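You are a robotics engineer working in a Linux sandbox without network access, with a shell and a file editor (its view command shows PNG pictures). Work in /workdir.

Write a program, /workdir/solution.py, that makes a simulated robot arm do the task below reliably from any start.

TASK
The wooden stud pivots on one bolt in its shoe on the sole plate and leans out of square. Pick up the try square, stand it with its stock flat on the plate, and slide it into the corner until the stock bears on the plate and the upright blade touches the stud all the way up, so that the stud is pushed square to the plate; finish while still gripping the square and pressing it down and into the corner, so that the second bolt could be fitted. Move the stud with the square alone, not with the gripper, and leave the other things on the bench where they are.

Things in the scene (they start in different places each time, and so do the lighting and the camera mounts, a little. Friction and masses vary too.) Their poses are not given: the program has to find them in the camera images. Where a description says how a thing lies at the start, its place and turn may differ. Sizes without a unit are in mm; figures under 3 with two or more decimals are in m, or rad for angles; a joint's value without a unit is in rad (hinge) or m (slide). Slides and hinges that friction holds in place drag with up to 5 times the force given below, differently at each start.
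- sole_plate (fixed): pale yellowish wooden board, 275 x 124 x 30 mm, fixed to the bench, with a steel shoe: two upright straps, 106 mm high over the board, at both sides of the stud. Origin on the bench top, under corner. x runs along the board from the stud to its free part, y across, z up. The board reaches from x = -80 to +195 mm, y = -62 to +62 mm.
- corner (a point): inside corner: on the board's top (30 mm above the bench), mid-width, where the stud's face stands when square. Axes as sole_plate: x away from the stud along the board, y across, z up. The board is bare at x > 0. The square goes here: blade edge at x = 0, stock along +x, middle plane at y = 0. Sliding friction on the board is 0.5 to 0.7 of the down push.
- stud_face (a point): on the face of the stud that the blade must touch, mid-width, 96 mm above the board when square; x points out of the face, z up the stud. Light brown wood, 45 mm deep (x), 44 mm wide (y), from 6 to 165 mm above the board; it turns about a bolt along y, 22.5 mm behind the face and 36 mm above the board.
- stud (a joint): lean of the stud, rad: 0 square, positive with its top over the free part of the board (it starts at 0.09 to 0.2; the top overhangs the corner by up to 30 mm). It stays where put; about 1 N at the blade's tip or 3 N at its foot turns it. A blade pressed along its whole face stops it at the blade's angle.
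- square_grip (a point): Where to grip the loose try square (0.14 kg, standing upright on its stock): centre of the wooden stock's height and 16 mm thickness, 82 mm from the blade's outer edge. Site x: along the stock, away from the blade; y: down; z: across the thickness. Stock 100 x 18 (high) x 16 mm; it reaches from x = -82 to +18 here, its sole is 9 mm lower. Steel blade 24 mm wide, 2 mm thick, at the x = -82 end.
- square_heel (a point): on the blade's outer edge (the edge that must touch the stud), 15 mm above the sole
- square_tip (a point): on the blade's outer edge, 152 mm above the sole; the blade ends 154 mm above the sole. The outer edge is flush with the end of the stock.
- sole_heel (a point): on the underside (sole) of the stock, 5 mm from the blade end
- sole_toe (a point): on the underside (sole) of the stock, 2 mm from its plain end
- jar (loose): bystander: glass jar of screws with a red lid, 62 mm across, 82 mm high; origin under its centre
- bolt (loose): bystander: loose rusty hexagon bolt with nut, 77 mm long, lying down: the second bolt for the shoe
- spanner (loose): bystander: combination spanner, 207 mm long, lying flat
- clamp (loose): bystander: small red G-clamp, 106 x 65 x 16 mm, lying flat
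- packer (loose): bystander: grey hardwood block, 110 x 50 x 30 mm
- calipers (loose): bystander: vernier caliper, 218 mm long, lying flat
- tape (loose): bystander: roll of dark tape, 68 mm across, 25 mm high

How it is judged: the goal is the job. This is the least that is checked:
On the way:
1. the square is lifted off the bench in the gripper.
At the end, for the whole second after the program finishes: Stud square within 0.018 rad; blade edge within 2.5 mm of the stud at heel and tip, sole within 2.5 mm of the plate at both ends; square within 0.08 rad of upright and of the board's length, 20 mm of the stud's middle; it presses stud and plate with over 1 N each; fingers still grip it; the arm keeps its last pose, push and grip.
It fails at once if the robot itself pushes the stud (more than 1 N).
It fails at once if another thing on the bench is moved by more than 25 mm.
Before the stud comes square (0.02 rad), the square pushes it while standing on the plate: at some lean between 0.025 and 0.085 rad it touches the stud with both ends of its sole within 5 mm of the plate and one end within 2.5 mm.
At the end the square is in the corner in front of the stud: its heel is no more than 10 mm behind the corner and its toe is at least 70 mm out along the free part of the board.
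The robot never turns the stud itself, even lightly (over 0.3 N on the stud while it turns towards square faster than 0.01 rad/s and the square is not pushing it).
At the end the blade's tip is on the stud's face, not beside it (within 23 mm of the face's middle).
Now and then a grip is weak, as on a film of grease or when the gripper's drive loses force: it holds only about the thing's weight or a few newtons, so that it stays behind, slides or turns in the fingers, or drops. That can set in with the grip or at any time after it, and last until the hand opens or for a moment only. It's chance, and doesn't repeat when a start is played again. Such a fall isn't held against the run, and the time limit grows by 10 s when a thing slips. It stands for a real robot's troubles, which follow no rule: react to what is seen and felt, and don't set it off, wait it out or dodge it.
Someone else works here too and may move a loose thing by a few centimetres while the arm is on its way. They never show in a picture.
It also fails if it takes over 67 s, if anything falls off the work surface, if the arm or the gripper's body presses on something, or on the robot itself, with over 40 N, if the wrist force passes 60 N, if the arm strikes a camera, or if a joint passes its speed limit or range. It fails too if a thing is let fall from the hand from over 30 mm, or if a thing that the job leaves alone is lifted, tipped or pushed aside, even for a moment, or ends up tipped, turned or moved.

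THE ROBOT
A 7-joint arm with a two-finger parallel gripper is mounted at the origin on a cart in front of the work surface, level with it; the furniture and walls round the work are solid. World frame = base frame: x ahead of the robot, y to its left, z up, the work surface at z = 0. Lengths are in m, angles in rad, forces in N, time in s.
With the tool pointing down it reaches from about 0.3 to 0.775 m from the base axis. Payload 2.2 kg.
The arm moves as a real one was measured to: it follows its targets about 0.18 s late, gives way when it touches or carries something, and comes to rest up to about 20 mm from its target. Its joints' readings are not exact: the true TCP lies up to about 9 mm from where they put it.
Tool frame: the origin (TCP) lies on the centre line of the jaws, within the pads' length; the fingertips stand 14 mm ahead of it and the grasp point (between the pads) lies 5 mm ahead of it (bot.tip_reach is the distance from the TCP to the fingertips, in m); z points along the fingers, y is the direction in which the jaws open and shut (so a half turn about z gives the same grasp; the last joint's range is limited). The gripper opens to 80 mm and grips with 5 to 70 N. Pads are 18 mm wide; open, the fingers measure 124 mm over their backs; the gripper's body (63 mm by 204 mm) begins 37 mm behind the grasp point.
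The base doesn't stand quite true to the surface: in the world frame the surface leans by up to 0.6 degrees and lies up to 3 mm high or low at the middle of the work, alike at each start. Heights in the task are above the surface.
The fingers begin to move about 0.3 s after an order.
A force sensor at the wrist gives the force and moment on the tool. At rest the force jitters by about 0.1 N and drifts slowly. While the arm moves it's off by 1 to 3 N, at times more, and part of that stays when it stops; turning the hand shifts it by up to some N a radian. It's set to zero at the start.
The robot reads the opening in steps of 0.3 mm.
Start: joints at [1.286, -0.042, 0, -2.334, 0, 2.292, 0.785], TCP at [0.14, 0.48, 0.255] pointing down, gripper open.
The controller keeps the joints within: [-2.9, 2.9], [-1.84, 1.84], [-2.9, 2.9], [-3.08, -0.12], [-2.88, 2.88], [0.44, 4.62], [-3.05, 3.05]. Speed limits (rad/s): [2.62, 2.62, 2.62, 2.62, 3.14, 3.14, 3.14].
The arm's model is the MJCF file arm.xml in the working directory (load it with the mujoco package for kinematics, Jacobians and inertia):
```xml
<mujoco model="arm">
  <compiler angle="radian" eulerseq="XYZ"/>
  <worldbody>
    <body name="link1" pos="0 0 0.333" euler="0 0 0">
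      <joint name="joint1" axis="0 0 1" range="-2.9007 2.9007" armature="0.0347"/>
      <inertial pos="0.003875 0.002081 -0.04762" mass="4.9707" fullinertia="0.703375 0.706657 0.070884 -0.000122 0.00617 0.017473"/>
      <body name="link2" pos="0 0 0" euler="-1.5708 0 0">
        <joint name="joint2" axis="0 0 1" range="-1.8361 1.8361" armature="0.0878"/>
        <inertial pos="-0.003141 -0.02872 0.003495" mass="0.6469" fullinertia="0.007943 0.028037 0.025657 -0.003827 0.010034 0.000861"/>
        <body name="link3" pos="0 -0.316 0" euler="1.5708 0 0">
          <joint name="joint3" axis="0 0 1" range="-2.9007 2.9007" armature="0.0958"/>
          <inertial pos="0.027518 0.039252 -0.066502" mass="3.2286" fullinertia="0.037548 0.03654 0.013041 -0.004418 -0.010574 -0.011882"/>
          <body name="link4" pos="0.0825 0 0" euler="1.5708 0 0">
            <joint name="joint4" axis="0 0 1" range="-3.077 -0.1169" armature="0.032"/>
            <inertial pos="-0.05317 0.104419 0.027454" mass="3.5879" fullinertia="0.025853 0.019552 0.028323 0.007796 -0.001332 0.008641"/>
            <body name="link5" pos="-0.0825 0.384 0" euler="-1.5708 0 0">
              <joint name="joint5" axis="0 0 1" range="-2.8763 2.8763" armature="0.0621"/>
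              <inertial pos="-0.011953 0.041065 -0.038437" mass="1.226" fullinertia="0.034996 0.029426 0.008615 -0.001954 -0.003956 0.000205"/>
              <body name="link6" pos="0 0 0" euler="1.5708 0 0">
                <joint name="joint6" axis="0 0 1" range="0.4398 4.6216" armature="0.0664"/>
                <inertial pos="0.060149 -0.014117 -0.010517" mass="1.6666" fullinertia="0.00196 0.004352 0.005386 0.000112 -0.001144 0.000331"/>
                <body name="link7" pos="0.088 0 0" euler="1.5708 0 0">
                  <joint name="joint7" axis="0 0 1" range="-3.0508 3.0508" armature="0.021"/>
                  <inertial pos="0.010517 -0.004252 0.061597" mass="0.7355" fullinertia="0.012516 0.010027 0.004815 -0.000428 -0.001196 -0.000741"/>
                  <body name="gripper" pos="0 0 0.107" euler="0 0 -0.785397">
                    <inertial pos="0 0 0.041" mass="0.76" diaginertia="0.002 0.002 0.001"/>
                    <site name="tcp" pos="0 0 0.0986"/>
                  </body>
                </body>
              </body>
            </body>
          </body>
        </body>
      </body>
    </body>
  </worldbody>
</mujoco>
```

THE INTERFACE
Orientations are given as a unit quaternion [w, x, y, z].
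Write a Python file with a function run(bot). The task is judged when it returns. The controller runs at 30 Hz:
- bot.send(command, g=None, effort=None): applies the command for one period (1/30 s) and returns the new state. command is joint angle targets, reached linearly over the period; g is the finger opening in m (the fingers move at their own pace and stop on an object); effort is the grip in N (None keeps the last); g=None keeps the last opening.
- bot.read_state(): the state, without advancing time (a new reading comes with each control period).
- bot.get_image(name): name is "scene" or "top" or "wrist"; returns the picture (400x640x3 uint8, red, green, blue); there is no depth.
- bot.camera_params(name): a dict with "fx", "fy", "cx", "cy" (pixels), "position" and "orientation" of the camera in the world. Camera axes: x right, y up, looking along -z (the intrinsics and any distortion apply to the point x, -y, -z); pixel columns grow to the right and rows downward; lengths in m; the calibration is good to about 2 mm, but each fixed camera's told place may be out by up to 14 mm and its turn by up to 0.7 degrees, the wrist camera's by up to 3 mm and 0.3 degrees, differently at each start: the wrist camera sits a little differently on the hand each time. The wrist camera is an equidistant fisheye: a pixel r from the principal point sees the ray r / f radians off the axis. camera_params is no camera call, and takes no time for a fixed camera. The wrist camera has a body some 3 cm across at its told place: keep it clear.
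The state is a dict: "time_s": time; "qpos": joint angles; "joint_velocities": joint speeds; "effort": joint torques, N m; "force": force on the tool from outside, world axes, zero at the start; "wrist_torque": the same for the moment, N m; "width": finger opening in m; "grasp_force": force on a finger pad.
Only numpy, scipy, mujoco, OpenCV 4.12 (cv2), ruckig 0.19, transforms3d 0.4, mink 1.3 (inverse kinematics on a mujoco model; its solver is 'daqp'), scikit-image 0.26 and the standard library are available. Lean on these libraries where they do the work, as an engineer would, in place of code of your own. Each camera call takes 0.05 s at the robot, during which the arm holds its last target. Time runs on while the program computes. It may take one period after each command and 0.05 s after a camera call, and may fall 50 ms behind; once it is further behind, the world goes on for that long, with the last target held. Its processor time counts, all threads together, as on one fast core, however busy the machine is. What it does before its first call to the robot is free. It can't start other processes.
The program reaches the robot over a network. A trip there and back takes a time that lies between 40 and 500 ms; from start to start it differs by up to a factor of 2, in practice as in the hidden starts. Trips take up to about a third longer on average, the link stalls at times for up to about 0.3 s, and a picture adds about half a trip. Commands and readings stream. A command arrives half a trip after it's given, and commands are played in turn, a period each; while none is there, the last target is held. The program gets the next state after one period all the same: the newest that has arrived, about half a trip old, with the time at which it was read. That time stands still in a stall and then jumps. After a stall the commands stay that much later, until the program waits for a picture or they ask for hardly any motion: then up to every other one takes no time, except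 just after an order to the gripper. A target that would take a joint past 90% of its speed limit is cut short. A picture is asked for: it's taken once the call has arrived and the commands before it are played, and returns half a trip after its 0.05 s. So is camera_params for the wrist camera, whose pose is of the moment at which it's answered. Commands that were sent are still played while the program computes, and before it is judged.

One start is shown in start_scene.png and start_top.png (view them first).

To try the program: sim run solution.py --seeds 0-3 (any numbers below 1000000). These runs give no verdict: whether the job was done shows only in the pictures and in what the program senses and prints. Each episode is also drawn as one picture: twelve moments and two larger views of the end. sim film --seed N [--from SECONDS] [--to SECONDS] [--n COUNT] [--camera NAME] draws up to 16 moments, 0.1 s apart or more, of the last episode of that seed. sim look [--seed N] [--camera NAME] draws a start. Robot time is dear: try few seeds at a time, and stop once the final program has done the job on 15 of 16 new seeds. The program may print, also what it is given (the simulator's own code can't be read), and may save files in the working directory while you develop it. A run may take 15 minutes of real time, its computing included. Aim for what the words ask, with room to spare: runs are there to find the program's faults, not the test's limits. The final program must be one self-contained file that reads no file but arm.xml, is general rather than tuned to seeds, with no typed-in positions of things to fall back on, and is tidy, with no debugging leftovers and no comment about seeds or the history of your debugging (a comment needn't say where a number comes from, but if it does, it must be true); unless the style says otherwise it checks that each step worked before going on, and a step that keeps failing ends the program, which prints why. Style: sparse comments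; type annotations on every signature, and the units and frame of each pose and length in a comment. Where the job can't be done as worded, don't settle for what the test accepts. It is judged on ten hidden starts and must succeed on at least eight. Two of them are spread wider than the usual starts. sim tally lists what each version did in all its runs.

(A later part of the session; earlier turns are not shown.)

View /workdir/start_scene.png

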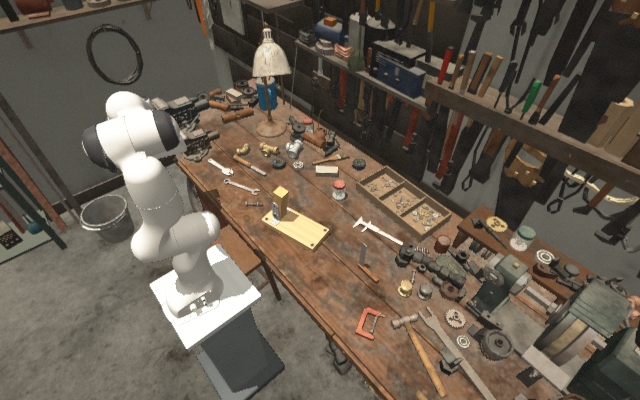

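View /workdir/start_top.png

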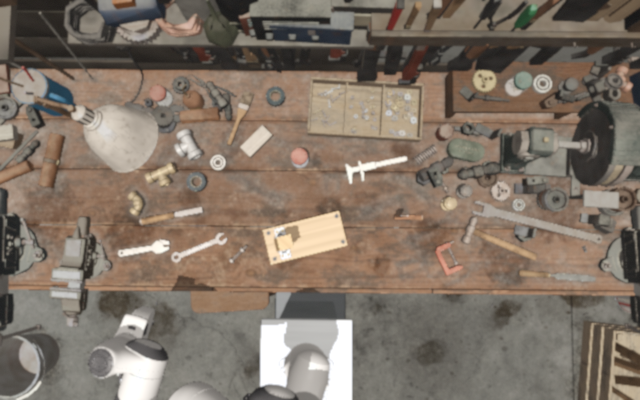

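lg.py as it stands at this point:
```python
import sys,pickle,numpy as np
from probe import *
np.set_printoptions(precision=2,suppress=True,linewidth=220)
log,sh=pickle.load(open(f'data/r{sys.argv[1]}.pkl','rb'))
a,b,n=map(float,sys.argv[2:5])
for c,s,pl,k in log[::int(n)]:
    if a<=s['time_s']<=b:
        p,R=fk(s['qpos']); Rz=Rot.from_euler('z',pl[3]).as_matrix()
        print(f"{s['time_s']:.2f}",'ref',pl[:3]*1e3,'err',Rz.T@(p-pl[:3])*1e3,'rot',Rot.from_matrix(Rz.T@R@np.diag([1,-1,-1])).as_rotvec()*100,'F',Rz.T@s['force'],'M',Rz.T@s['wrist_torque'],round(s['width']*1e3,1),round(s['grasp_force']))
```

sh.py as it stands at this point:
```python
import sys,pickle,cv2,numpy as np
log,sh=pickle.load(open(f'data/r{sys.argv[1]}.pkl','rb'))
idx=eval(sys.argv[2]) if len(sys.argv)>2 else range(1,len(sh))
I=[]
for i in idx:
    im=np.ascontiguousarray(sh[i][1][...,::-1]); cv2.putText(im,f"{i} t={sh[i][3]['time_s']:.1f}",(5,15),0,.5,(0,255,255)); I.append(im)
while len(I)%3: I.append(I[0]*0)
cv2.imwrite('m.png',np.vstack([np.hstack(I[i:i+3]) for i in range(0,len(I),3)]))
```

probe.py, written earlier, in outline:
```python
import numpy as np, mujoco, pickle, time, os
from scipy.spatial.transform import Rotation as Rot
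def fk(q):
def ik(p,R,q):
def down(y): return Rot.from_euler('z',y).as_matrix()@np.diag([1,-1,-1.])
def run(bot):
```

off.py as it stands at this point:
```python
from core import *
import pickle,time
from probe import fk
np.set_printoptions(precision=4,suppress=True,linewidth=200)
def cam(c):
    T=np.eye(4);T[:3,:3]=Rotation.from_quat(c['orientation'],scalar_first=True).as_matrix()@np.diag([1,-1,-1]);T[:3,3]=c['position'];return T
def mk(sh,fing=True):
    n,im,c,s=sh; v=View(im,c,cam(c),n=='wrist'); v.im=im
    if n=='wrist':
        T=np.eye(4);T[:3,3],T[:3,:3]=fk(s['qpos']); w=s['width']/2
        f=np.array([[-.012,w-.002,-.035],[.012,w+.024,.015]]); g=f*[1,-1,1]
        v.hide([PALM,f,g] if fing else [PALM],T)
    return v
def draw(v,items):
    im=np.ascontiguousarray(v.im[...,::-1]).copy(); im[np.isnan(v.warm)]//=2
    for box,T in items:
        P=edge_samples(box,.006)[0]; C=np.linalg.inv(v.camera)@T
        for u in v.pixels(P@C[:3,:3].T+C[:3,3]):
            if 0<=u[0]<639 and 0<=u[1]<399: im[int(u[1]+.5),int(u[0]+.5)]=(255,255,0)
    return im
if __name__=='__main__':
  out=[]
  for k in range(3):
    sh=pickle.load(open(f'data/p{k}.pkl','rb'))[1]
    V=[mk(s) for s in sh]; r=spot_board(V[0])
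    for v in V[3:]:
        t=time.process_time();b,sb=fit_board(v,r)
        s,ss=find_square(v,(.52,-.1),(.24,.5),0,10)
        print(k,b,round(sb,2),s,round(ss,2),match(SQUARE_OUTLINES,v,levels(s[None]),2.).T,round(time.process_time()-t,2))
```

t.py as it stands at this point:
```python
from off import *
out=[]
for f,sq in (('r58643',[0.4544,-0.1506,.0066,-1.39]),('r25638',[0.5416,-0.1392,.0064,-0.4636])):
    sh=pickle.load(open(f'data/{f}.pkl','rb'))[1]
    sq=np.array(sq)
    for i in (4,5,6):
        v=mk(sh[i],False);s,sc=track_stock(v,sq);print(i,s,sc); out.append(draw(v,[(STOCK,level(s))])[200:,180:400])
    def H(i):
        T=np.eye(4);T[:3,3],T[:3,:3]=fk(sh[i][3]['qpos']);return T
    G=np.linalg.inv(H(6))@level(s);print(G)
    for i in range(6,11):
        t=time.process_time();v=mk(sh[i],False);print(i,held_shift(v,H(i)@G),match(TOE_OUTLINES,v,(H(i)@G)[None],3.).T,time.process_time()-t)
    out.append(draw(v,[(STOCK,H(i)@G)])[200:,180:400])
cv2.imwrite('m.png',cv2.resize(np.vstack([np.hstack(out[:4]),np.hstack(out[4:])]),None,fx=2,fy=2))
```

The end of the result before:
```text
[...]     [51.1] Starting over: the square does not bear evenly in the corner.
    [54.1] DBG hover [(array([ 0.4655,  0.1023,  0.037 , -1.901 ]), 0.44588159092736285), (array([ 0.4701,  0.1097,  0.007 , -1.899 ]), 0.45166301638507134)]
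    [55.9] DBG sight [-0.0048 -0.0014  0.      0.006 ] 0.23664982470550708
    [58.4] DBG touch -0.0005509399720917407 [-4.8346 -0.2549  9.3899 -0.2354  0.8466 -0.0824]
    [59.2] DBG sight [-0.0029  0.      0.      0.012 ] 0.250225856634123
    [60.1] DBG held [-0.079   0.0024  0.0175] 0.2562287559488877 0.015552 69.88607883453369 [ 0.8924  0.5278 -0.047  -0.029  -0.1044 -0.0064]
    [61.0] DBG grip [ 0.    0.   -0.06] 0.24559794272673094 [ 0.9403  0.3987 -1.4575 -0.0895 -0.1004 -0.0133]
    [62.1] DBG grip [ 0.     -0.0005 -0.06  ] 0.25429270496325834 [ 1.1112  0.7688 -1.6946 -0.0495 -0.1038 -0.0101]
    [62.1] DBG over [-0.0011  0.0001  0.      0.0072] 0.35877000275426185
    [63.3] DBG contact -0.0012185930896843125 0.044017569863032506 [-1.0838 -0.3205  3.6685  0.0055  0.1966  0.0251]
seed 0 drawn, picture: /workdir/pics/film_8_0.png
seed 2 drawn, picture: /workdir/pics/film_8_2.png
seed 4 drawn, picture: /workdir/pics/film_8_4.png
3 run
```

```bash
cd /workdir; python lg.py 25614 36.5 46 6; python sh.py 25614 "[6,7,8,9,13,14,15,16,-1]"; sim film --seed 2 --from 6.5 --to 9 --n 12
```

View /workdir/m.png

```text
36.56 ref [562.55 -76.44  50.38] err [1.97 1.89 3.33] rot [ 0.57 -0.79  0.42] F [ 1.76 -0.36  0.27] M [-0.04  0.02  0.03] 15.6 70
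36.76 ref [562.55 -76.44  47.44] err [1.93 2.03 5.99] rot [ 0.64 -0.75  0.42] F [ 2.09 -1.09  3.23] M [-0.18  0.04  0.02] 15.6 70
36.96 ref [562.55 -76.44  47.44] err [1.88 2.2  6.02] rot [ 0.69 -0.69  0.41] F [ 2.08 -0.89  2.79] M [-0.18 -0.01  0.03] 15.6 70
37.16 ref [562.55 -76.44  47.75] err [1.87 2.19 5.71] rot [ 0.69 -0.69  0.41] F [ 2.19 -1.05  3.15] M [-0.21 -0.02  0.03] 15.6 70
37.35 ref [562.55 -76.44  50.19] err [1.87 2.19 3.27] rot [ 0.69 -0.69  0.41] F [ 2.22 -1.14  3.05] M [-0.21 -0.03  0.03] 15.6 70
37.56 ref [562.55 -76.44  52.91] err [1.99 1.8  0.31] rot [ 0.57 -0.72  0.41] F [0.64 2.9  7.27] M [ 0.63  0.3  -0.06] 15.6 70
37.76 ref [562.55 -76.44  53.46] err [ 2.06  1.57 -0.42] rot [ 0.52 -0.74  0.41] F [ 0.21  4.2  12.63] M [ 0.88  0.39 -0.07] 15.6 70
37.96 ref [562.55 -76.44  53.46] err [ 2.08  1.53 -0.47] rot [ 0.51 -0.74  0.41] F [ 0.22  4.23 14.37] M [ 0.87  0.4  -0.07] 15.6 70
38.16 ref [562.58 -76.39  53.46] err [ 2.14  1.49 -0.51] rot [ 0.5  -0.74  0.41] F [ 0.22  4.2  15.83] M [ 0.85  0.39 -0.07] 15.6 70
38.36 ref [562.89 -75.7   53.46] err [ 2.65  1.41 -0.53] rot [ 0.5  -0.75  0.46] F [ 5.54  5.33 16.66] M [ 1.1  -0.73 -0.06] 15.6 70
38.54 ref [563.75 -73.76  53.46] err [ 3.4   0.98 -0.55] rot [ 0.49 -0.75  0.44] F [ 8.76  2.45 20.47] M [ 0.46 -1.41 -0.03] 15.6 70
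38.76 ref [565.26 -70.37  53.46] err [ 3.23  0.2  -0.58] rot [ 0.32 -0.81  0.52] F [ 9.72  0.93 23.31] M [ 0.12 -1.63  0.01] 15.6 70
38.96 ref [567.37 -65.63  53.46] err [ 5.45  0.3  -0.57] rot [ 0.11 -1.02  0.66] F [ 9.38  0.46 22.68] M [ 0.09 -1.55  0.02] 15.6 70
39.15 ref [569.91 -59.92  53.46] err [ 6.2   0.35 -0.53] rot [ 0.16 -1.18  0.82] F [ 8.95  0.22 21.05] M [ 0.12 -1.4   0.01] 15.6 70
39.36 ref [572.67 -53.72  53.46] err [ 5.32  0.32 -0.5 ] rot [ 0.24 -1.38  1.05] F [ 8.6   0.18 20.1 ] M [ 0.11 -1.26  0.01] 15.6 70
39.56 ref [575.39 -47.62  53.46] err [ 5.02  0.28 -0.47] rot [ 0.27 -1.59  1.21] F [11.01  0.36 19.99] M [ 0.08 -1.76  0.04] 15.6 70
39.76 ref [577.81 -42.18  53.46] err [10.55  0.32 -0.44] rot [ 0.02 -2.08  1.14] F [12.08 -0.42 19.31] M [ 0.01 -1.71  0.07] 15.6 70
39.95 ref [579.73 -37.87  53.46] err [10.54  0.58 -0.43] rot [ 0.09 -2.02  1.  ] F [11.35  0.15 18.53] M [ 0.08 -1.65  0.02] 15.6 70
40.15 ref [581.02 -34.96  53.46] err [ 7.78  0.76 -0.42] rot [ 0.18 -1.99  1.  ] F [11.22  0.14 18.34] M [ 0.09 -1.61  0.03] 15.6 70
40.35 ref [581.68 -33.48  53.46] err [ 6.2   0.84 -0.41] rot [ 0.19 -1.99  1.02] F [11.14  0.38 18.37] M [ 0.09 -1.59  0.02] 15.6 70
40.55 ref [581.86 -33.09  53.46] err [ 5.42  0.87 -0.41] rot [ 0.18 -1.99  1.02] F [11.02  0.3  18.4 ] M [ 0.08 -1.58  0.02] 15.6 70
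40.76 ref [581.86 -33.08  53.46] err [ 5.    0.88 -0.4 ] rot [ 0.19 -1.98  1.03] F [11.04  0.33 18.1 ] M [ 0.11 -1.59  0.03] 15.6 70
40.96 ref [581.86 -33.08  53.46] err [ 1.38  0.79 -0.38] rot [ 0.3  -1.79  1.12] F [11.45  1.01 17.16] M [ 0.17 -1.61  0.01] 15.6 70
41.16 ref [581.86 -33.08  53.46] err [-0.64  0.67 -0.33] rot [ 0.33 -1.8   1.16] F [19.08  0.74 18.17] M [ 0.13 -3.28  0.05] 15.6 70
41.36 ref [581.86 -33.08  53.46] err [-0.86  0.65 -0.3 ] rot [ 0.34 -1.79  1.2 ] F [23.59  0.56 18.32] M [ 0.14 -4.25  0.07] 15.6 70
41.56 ref [581.86 -33.08  53.46] err [-0.91  0.65 -0.29] rot [ 0.35 -1.79  1.21] F [24.82  0.63 18.37] M [ 0.15 -4.51  0.06] 15.6 70
41.76 ref [581.86 -33.08  53.46] err [-0.97  0.64 -0.28] rot [ 0.35 -1.79  1.22] F [25.75  0.64 18.3 ] M [ 0.15 -4.72  0.06] 15.6 70
41.95 ref [581.86 -33.08  53.46] err [-1.01  0.64 -0.27] rot [ 0.35 -1.79  1.22] F [26.69  0.73 18.25] M [ 0.15 -4.9   0.07] 15.6 70
42.16 ref [581.86 -33.08  53.46] err [-1.03  0.64 -0.27] rot [ 0.35 -1.79  1.23] F [27.21  0.74 18.16] M [ 0.15 -5.02  0.06] 15.6 70
42.36 ref [581.86 -33.08  53.46] err [-1.05  0.64 -0.26] rot [ 0.36 -1.79  1.23] F [27.69  0.77 18.18] M [ 0.15 -5.09  0.07] 15.6 70
42.56 ref [581.86 -33.08  53.46] err [-1.06  0.63 -0.26] rot [ 0.36 -1.79  1.23] F [27.69  0.71 18.19] M [ 0.16 -5.13  0.07] 15.6 70
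42.76 ref [581.86 -33.08  53.46] err [-1.07  0.63 -0.26] rot [ 0.36 -1.79  1.23] F [27.94  0.67 18.21] M [ 0.15 -5.16  0.07] 15.6 70
42.95 ref [581.86 -33.08  53.46] err [-1.07  0.63 -0.26] rot [ 0.36 -1.79  1.23] F [27.91  0.74 18.39] M [ 0.15 -5.17  0.07] 15.6 70
43.16 ref [581.86 -33.08  53.46] err [-1.07  0.64 -0.26] rot [ 0.36 -1.79  1.23] F [27.95  0.67 18.27] M [ 0.15 -5.18  0.07] 15.6 70
43.34 ref [581.86 -33.08  53.46] err [-1.07  0.64 -0.26] rot [ 0.36 -1.79  1.23] F [28.08  0.65 18.16] M [ 0.15 -5.18  0.07] 15.6 70
43.56 ref [581.86 -33.08  53.46] err [-1.07  0.64 -0.26] rot [ 0.36 -1.79  1.23] F [27.91  0.7  18.33] M [ 0.15 -5.18  0.08] 15.6 70
43.75 ref [581.86 -33.08  53.46] err [-1.08  0.64 -0.26] rot [ 0.36 -1.79  1.23] F [28.07  0.56 18.15] M [ 0.15 -5.18  0.07] 15.6 70
43.88 ref [581.86 -33.08  53.46] err [-1.07  0.64 -0.26] rot [ 0.36 -1.79  1.23] F [28.07  0.75 18.22] M [ 0.15 -5.18  0.07] 15.6 70
44.16 ref [581.86 -33.08  53.46] err [-1.07  0.64 -0.26] rot [ 0.36 -1.79  1.23] F [28.08  0.68 18.23] M [ 0.15 -5.18  0.07] 15.6 70
44.34 ref [581.86 -33.08  53.46] err [-1.07  0.64 -0.26] rot [ 0.36 -1.79  1.23] F [28.01  0.64 18.21] M [ 0.15 -5.19  0.07] 15.6 70
44.55 ref [581.86 -33.08  53.46] err [-1.07  0.64 -0.26] rot [ 0.36 -1.79  1.23] F [28.05  0.71 18.17] M [ 0.15 -5.2   0.07] 15.6 70
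44.76 ref [581.86 -33.08  53.46] err [-1.07  0.63 -0.26] rot [ 0.36 -1.79  1.23] F [28.04  0.65 18.22] M [ 0.16 -5.18  0.07] 15.6 70
44.95 ref [581.86 -33.08  53.46] err [-1.07  0.64 -0.26] rot [ 0.36 -1.79  1.23] F [28.03  0.67 18.29] M [ 0.15 -5.19  0.07] 15.6 70
45.15 ref [581.86 -33.08  53.46] err [-1.07  0.63 -0.26] rot [ 0.36 -1.79  1.23] F [28.06  0.6  18.13] M [ 0.15 -5.19  0.07] 15.6 70
45.35 ref [581.86 -33.08  53.46] err [-1.07  0.64 -0.26] rot [ 0.36 -1.79  1.23] F [28.14  0.65 18.26] M [ 0.15 -5.19  0.07] 15.6 70
45.55 ref [581.86 -33.08  53.46] err [-1.08  0.64 -0.26] rot [ 0.36 -1.79  1.23] F [28.05  0.63 18.19] M [ 0.14 -5.18  0.07] 15.6 70
45.75 ref [581.86 -33.08  53.46] err [-1.07  0.64 -0.26] rot [ 0.36 -1.79  1.23] F [28.07  0.64 18.19] M [ 0.14 -5.19  0.07] 15.6 70
45.95 ref [581.86 -33.08  53.46] err [-1.08  0.64 -0.26] rot [ 0.36 -1.79  1.23] F [28.1   0.63 18.23] M [ 0.14 -5.19  0.07] 15.6 70
picture: /workdir/pics/part_0_2.png
```

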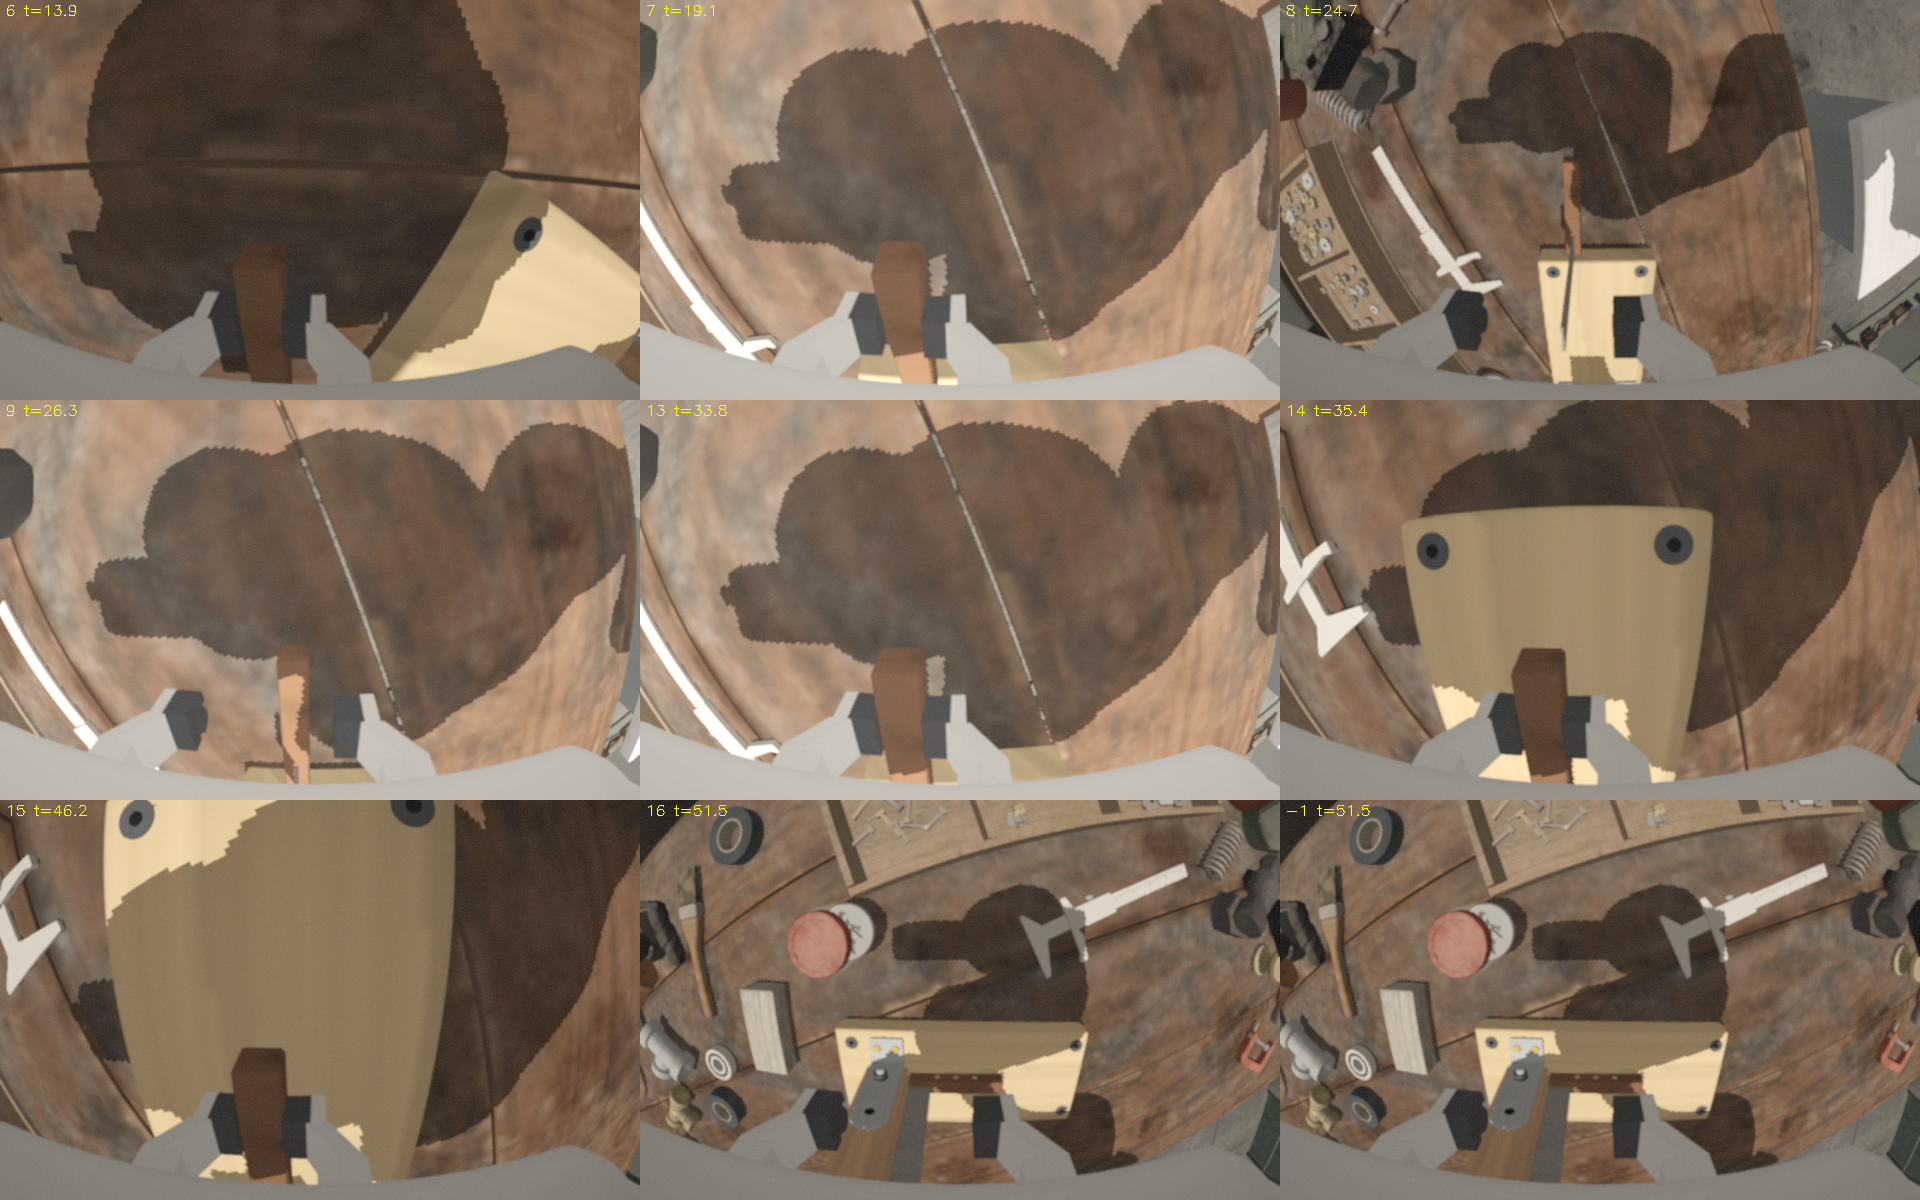

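View /workdir/pics/part_0_2.png

```bash
cd /workdir; python lg.py 25614 13.8 19.2 4; cat > t.py <<'E'
import pickle,numpy as np,glob
from probe import *
from off import *
for f in ('25614','58643','25638'):
    log,sh=pickle.load(open(f'data/r{f}.pkl','rb'))
    W=np.array([np.r_[s['force'],s['wrist_torque']] for c,s,p,k in log]); w=np.array([s['width'] for c,s,p,k in log])
    on=(W[:,2]>3)&(w>.04)
    for i in np.nonzero(on[1:]&~on[:-1])[0]:
        j=i+1
        while on[j]: j+=1
        if j-i<8: continue
        R=Rot.from_euler('z',log[i][2][3]).as_matrix(); X=(W[i+1:j]-W[i-8:i-3].mean(0)).reshape(-1,2,3)@R
        out=[]
        for rz in (-.2,-.22,-.24):
            F=X[4:,0].mean(0);M=X[4:,1].mean(0); out.append((round((rz*F[0]-M[1])/F[2],4),round((M[0]+rz*F[1])/F[2],4)))
        print(f,F,np.array(out).ravel())
log,sh=pickle.load(open('data/r25614.pkl','rb'))
cv2.imwrite('m.png',cv2.resize(np.hstack([np.vstack([sh[i][1][220:390,200:330,::-1],cv2.cvtColor(np.clip(np.nan_to_num(mk(sh[i],False).warm[220:390,200:330])*330,0,255).astype('u1'),8)]) for i in (5,6,7)]),None,fx=4,fy=4))
E
python t.py
```

View /workdir/m.png

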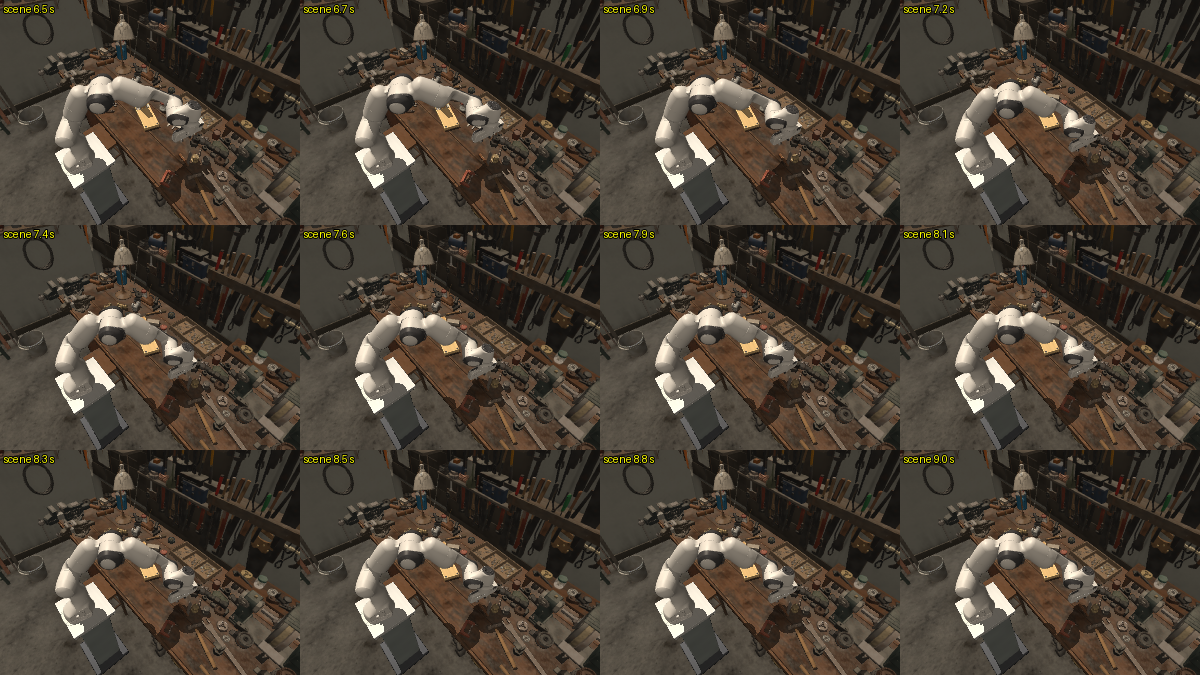

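```text
14.03 ref [ 529.27 -214.76   48.3 ] err [ 0.91  0.73 -0.51] rot [ 0.62 -0.34  0.25] F [ 1.1   0.87 -1.29] M [0.05 0.06 0.04] 15.6 70
14.18 ref [ 529.27 -214.76   58.01] err [  1.08   0.63 -10.19] rot [ 0.61 -0.38  0.27] F [ 1.34  0.63 -2.16] M [ 0.1  -0.04 -0.  ] 15.3 70
14.31 ref [ 529.27 -214.76   67.39] err [  0.39   1.14 -13.82] rot [ 0.64 -0.25  0.23] F [ 1.28  0.65 -2.32] M [ 0.1  -0.02 -0.  ] 15.3 70
14.43 ref [ 529.27 -214.76   68.71] err [-0.24  1.72 -3.45] rot [ 0.68 -0.18  0.63] F [ 1.18  0.86 -1.76] M [ 0.11 -0.01 -0.  ] 15.3 70
14.57 ref [ 529.27 -214.76   68.71] err [-0.53  1.68  3.05] rot [ 0.72 -0.05  2.  ] F [ 1.12  1.17 -0.66] M [ 0.11 -0.01 -0.01] 15.3 70
14.71 ref [ 529.27 -214.76   68.71] err [0.68 0.9  2.02] rot [ 0.51 -0.29  4.08] F [ 1.16  0.95 -1.91] M [ 0.1  -0.02 -0.  ] 15.3 70
14.84 ref [ 529.27 -214.76   68.71] err [1.23 0.65 1.39] rot [ 0.4  -0.43  6.53] F [ 1.21  1.01 -1.92] M [ 0.12 -0.01  0.  ] 15.3 70
14.97 ref [ 529.27 -214.76   68.71] err [1.3  0.5  1.07] rot [ 0.34 -0.48  9.3 ] F [ 1.21  0.91 -1.81] M [ 0.11 -0.01 -0.  ] 15.3 70
15.11 ref [ 529.27 -214.76   68.71] err [1.34 0.4  0.86] rot [ 0.35 -0.52 12.26] F [ 1.13  0.82 -1.41] M [0.1  0.01 0.01] 15.3 70
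15.24 ref [ 529.27 -214.76   68.71] err [1.31 0.47 0.79] rot [ 0.43 -0.5  15.29] F [ 0.58  0.63 -1.98] M [0.09 0.02 0.01] 15.3 70
15.38 ref [ 529.27 -214.76   68.71] err [1.15 0.77 0.8 ] rot [ 0.52 -0.41 18.28] F [ 0.13  1.31 -1.58] M [0.09 0.03 0.01] 15.3 70
15.50 ref [ 529.27 -214.76   68.71] err [0.88 1.11 0.82] rot [ 0.59 -0.29 22.14] F [ 0.18  1.18 -1.25] M [0.07 0.03 0.  ] 15.3 70
15.63 ref [ 529.27 -214.76   68.71] err [0.54 1.31 0.85] rot [ 0.62 -0.15 24.96] F [-0.08  0.87 -1.7 ] M [0.04 0.04 0.01] 15.3 70
15.77 ref [ 529.27 -214.76   68.71] err [0.2  1.31 0.89] rot [ 0.61  0.02 27.51] F [-0.04  0.64 -1.68] M [0.02 0.03 0.01] 15.3 70
15.91 ref [ 529.27 -214.76   68.71] err [-0.14  1.18  0.95] rot [ 0.53  0.19 28.29] F [ 0.47  0.07 -2.3 ] M [0.01 0.02 0.01] 15.3 70
16.03 ref [ 529.27 -214.76   68.71] err [-0.45  0.96  1.  ] rot [ 0.4   0.34 31.59] F [-0.13 -0.07 -1.49] M [-0.02  0.    0.  ] 15.3 70
16.17 ref [ 529.27 -214.76   68.71] err [-0.67  0.62  1.08] rot [ 0.21  0.44 33.01] F [-0.45  0.29 -1.7 ] M [-0.04 -0.01  0.01] 15.3 70
16.31 ref [ 529.27 -214.76   68.71] err [-0.76  0.21  1.17] rot [-0.02  0.46 32.23] F [-0.49 -0.37 -1.56] M [-0.04 -0.02 -0.  ] 15.3 70
16.40 ref [ 529.27 -214.76   68.71] err [-0.71 -0.13  1.23] rot [-0.19  0.42 41.56] F [-0.98 -0.08 -1.38] M [-0.04 -0.05 -0.  ] 15.3 70
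16.57 ref [ 529.27 -214.76   68.71] err [-0.48 -0.46  1.33] rot [-0.39  0.27 35.26] F [-0.01 -0.18 -1.69] M [-0.03 -0.04 -0.09] 15.3 70
16.71 ref [ 529.27 -214.76   68.71] err [-0.23 -0.69  1.38] rot [-0.42  0.06 42.48] F [ 0.32  0.17 -1.69] M [-0.02 -0.1   0.02] 15.3 70
16.83 ref [ 529.27 -214.76   68.71] err [ 0.02 -0.99  1.42] rot [-0.45 -0.09 45.99] F [ 0.88 -0.12 -1.64] M [-0.   -0.11  0.01] 15.3 70
16.97 ref [ 529.27 -214.76   68.71] err [ 0.32 -0.9   1.45] rot [-0.42 -0.23 45.05] F [ 0.85 -0.9  -1.63] M [ 0.02 -0.12 -0.  ] 15.3 70
17.11 ref [ 529.27 -214.76   68.71] err [ 0.52 -0.72  1.45] rot [-0.34 -0.34 41.19] F [ 0.94 -0.12 -0.54] M [ 0.04 -0.13 -0.01] 15.3 70
17.24 ref [ 529.27 -214.76   68.71] err [ 0.64 -0.54  1.45] rot [-0.25 -0.41 38.36] F [ 1.71 -0.49 -1.6 ] M [ 0.05 -0.13 -0.02] 15.3 70
17.38 ref [ 529.27 -214.76   68.71] err [ 0.73 -0.38  1.45] rot [-0.16 -0.46 35.  ] F [ 1.62 -0.38 -2.44] M [ 0.07 -0.13 -0.02] 15.3 70
17.51 ref [ 529.27 -214.76   68.71] err [ 0.78 -0.23  1.45] rot [-0.06 -0.49 31.25] F [ 1.33  0.03 -2.52] M [ 0.08 -0.14 -0.02] 15.3 70
17.64 ref [ 529.27 -214.76   68.71] err [ 0.81 -0.1   1.45] rot [ 0.03 -0.49 27.19] F [ 1.08  0.66 -2.21] M [ 0.1  -0.13 -0.02] 15.3 70
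17.77 ref [ 529.27 -214.76   68.71] err [0.82 0.01 1.45] rot [ 0.1  -0.48 22.94] F [ 1.5  -0.12 -2.  ] M [ 0.1  -0.13 -0.02] 15.3 70
17.91 ref [ 529.27 -214.76   68.71] err [ 1.36 -0.09  1.39] rot [ 0.14 -0.51 18.7 ] F [ 3.07 -0.9  -1.44] M [-0.18 -0.57  0.09] 15.3 70
18.03 ref [ 529.27 -214.76   68.71] err [ 3.61 -0.5   1.19] rot [ 0.1  -0.65 15.18] F [ 3.54 -0.76 -1.32] M [-0.05 -0.48  0.04] 15.3 70
18.17 ref [ 529.27 -214.76   68.71] err [ 4.59 -0.44  1.11] rot [ 0.12 -0.71 10.97] F [ 3.78 -0.41 -1.74] M [-0.04 -0.55  0.05] 15.3 70
18.29 ref [ 529.27 -214.76   68.71] err [ 4.89 -0.34  1.06] rot [ 0.14 -0.72  7.57] F [ 3.63  0.05 -1.25] M [-0.03 -0.54  0.03] 15.3 70
18.44 ref [ 529.27 -214.76   68.71] err [ 4.9  -0.26  1.03] rot [ 0.17 -0.72  3.69] F [ 3.31 -0.54 -1.22] M [-0.   -0.47  0.02] 15.3 70
18.57 ref [ 529.27 -214.76   68.71] err [ 4.83 -0.23  1.03] rot [ 0.18 -0.72  1.55] F [ 3.34 -0.45 -1.13] M [-0.01 -0.5   0.02] 15.3 70
18.71 ref [ 529.27 -214.76   68.71] err [ 4.82 -0.24  1.02] rot [ 0.18 -0.72  0.14] F [ 3.34 -0.36 -1.34] M [-0.01 -0.5   0.03] 15.3 70
18.84 ref [ 529.27 -214.76   68.71] err [ 4.82 -0.25  1.02] rot [ 0.18 -0.72 -0.07] F [ 3.51 -0.47 -1.55] M [-0.02 -0.51  0.03] 15.3 70
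19.14 ref [ 529.27 -214.76   66.38] err [ 4.81 -0.24  3.35] rot [ 0.18 -0.72 -0.06] F [ 3.61 -0.43 -1.47] M [-0.01 -0.52  0.04] 15.3 70
25614 [ 1.7955 -2.1553  4.4135] [ 0.002   0.0189 -0.0062  0.0287 -0.0143  0.0385]
25614 [-0.1603 -5.05    7.669 ] [0.004  0.0121 0.0044 0.0253 0.0048 0.0385]
58643 [-3.4417 -4.6401  7.9534] [-0.0112  0.0199 -0.0025  0.0316  0.0061  0.0432]
25638 [-4.0952 -0.9325  5.7514] [-0.0086 -0.0034  0.0056 -0.0001  0.0199  0.0031]
```

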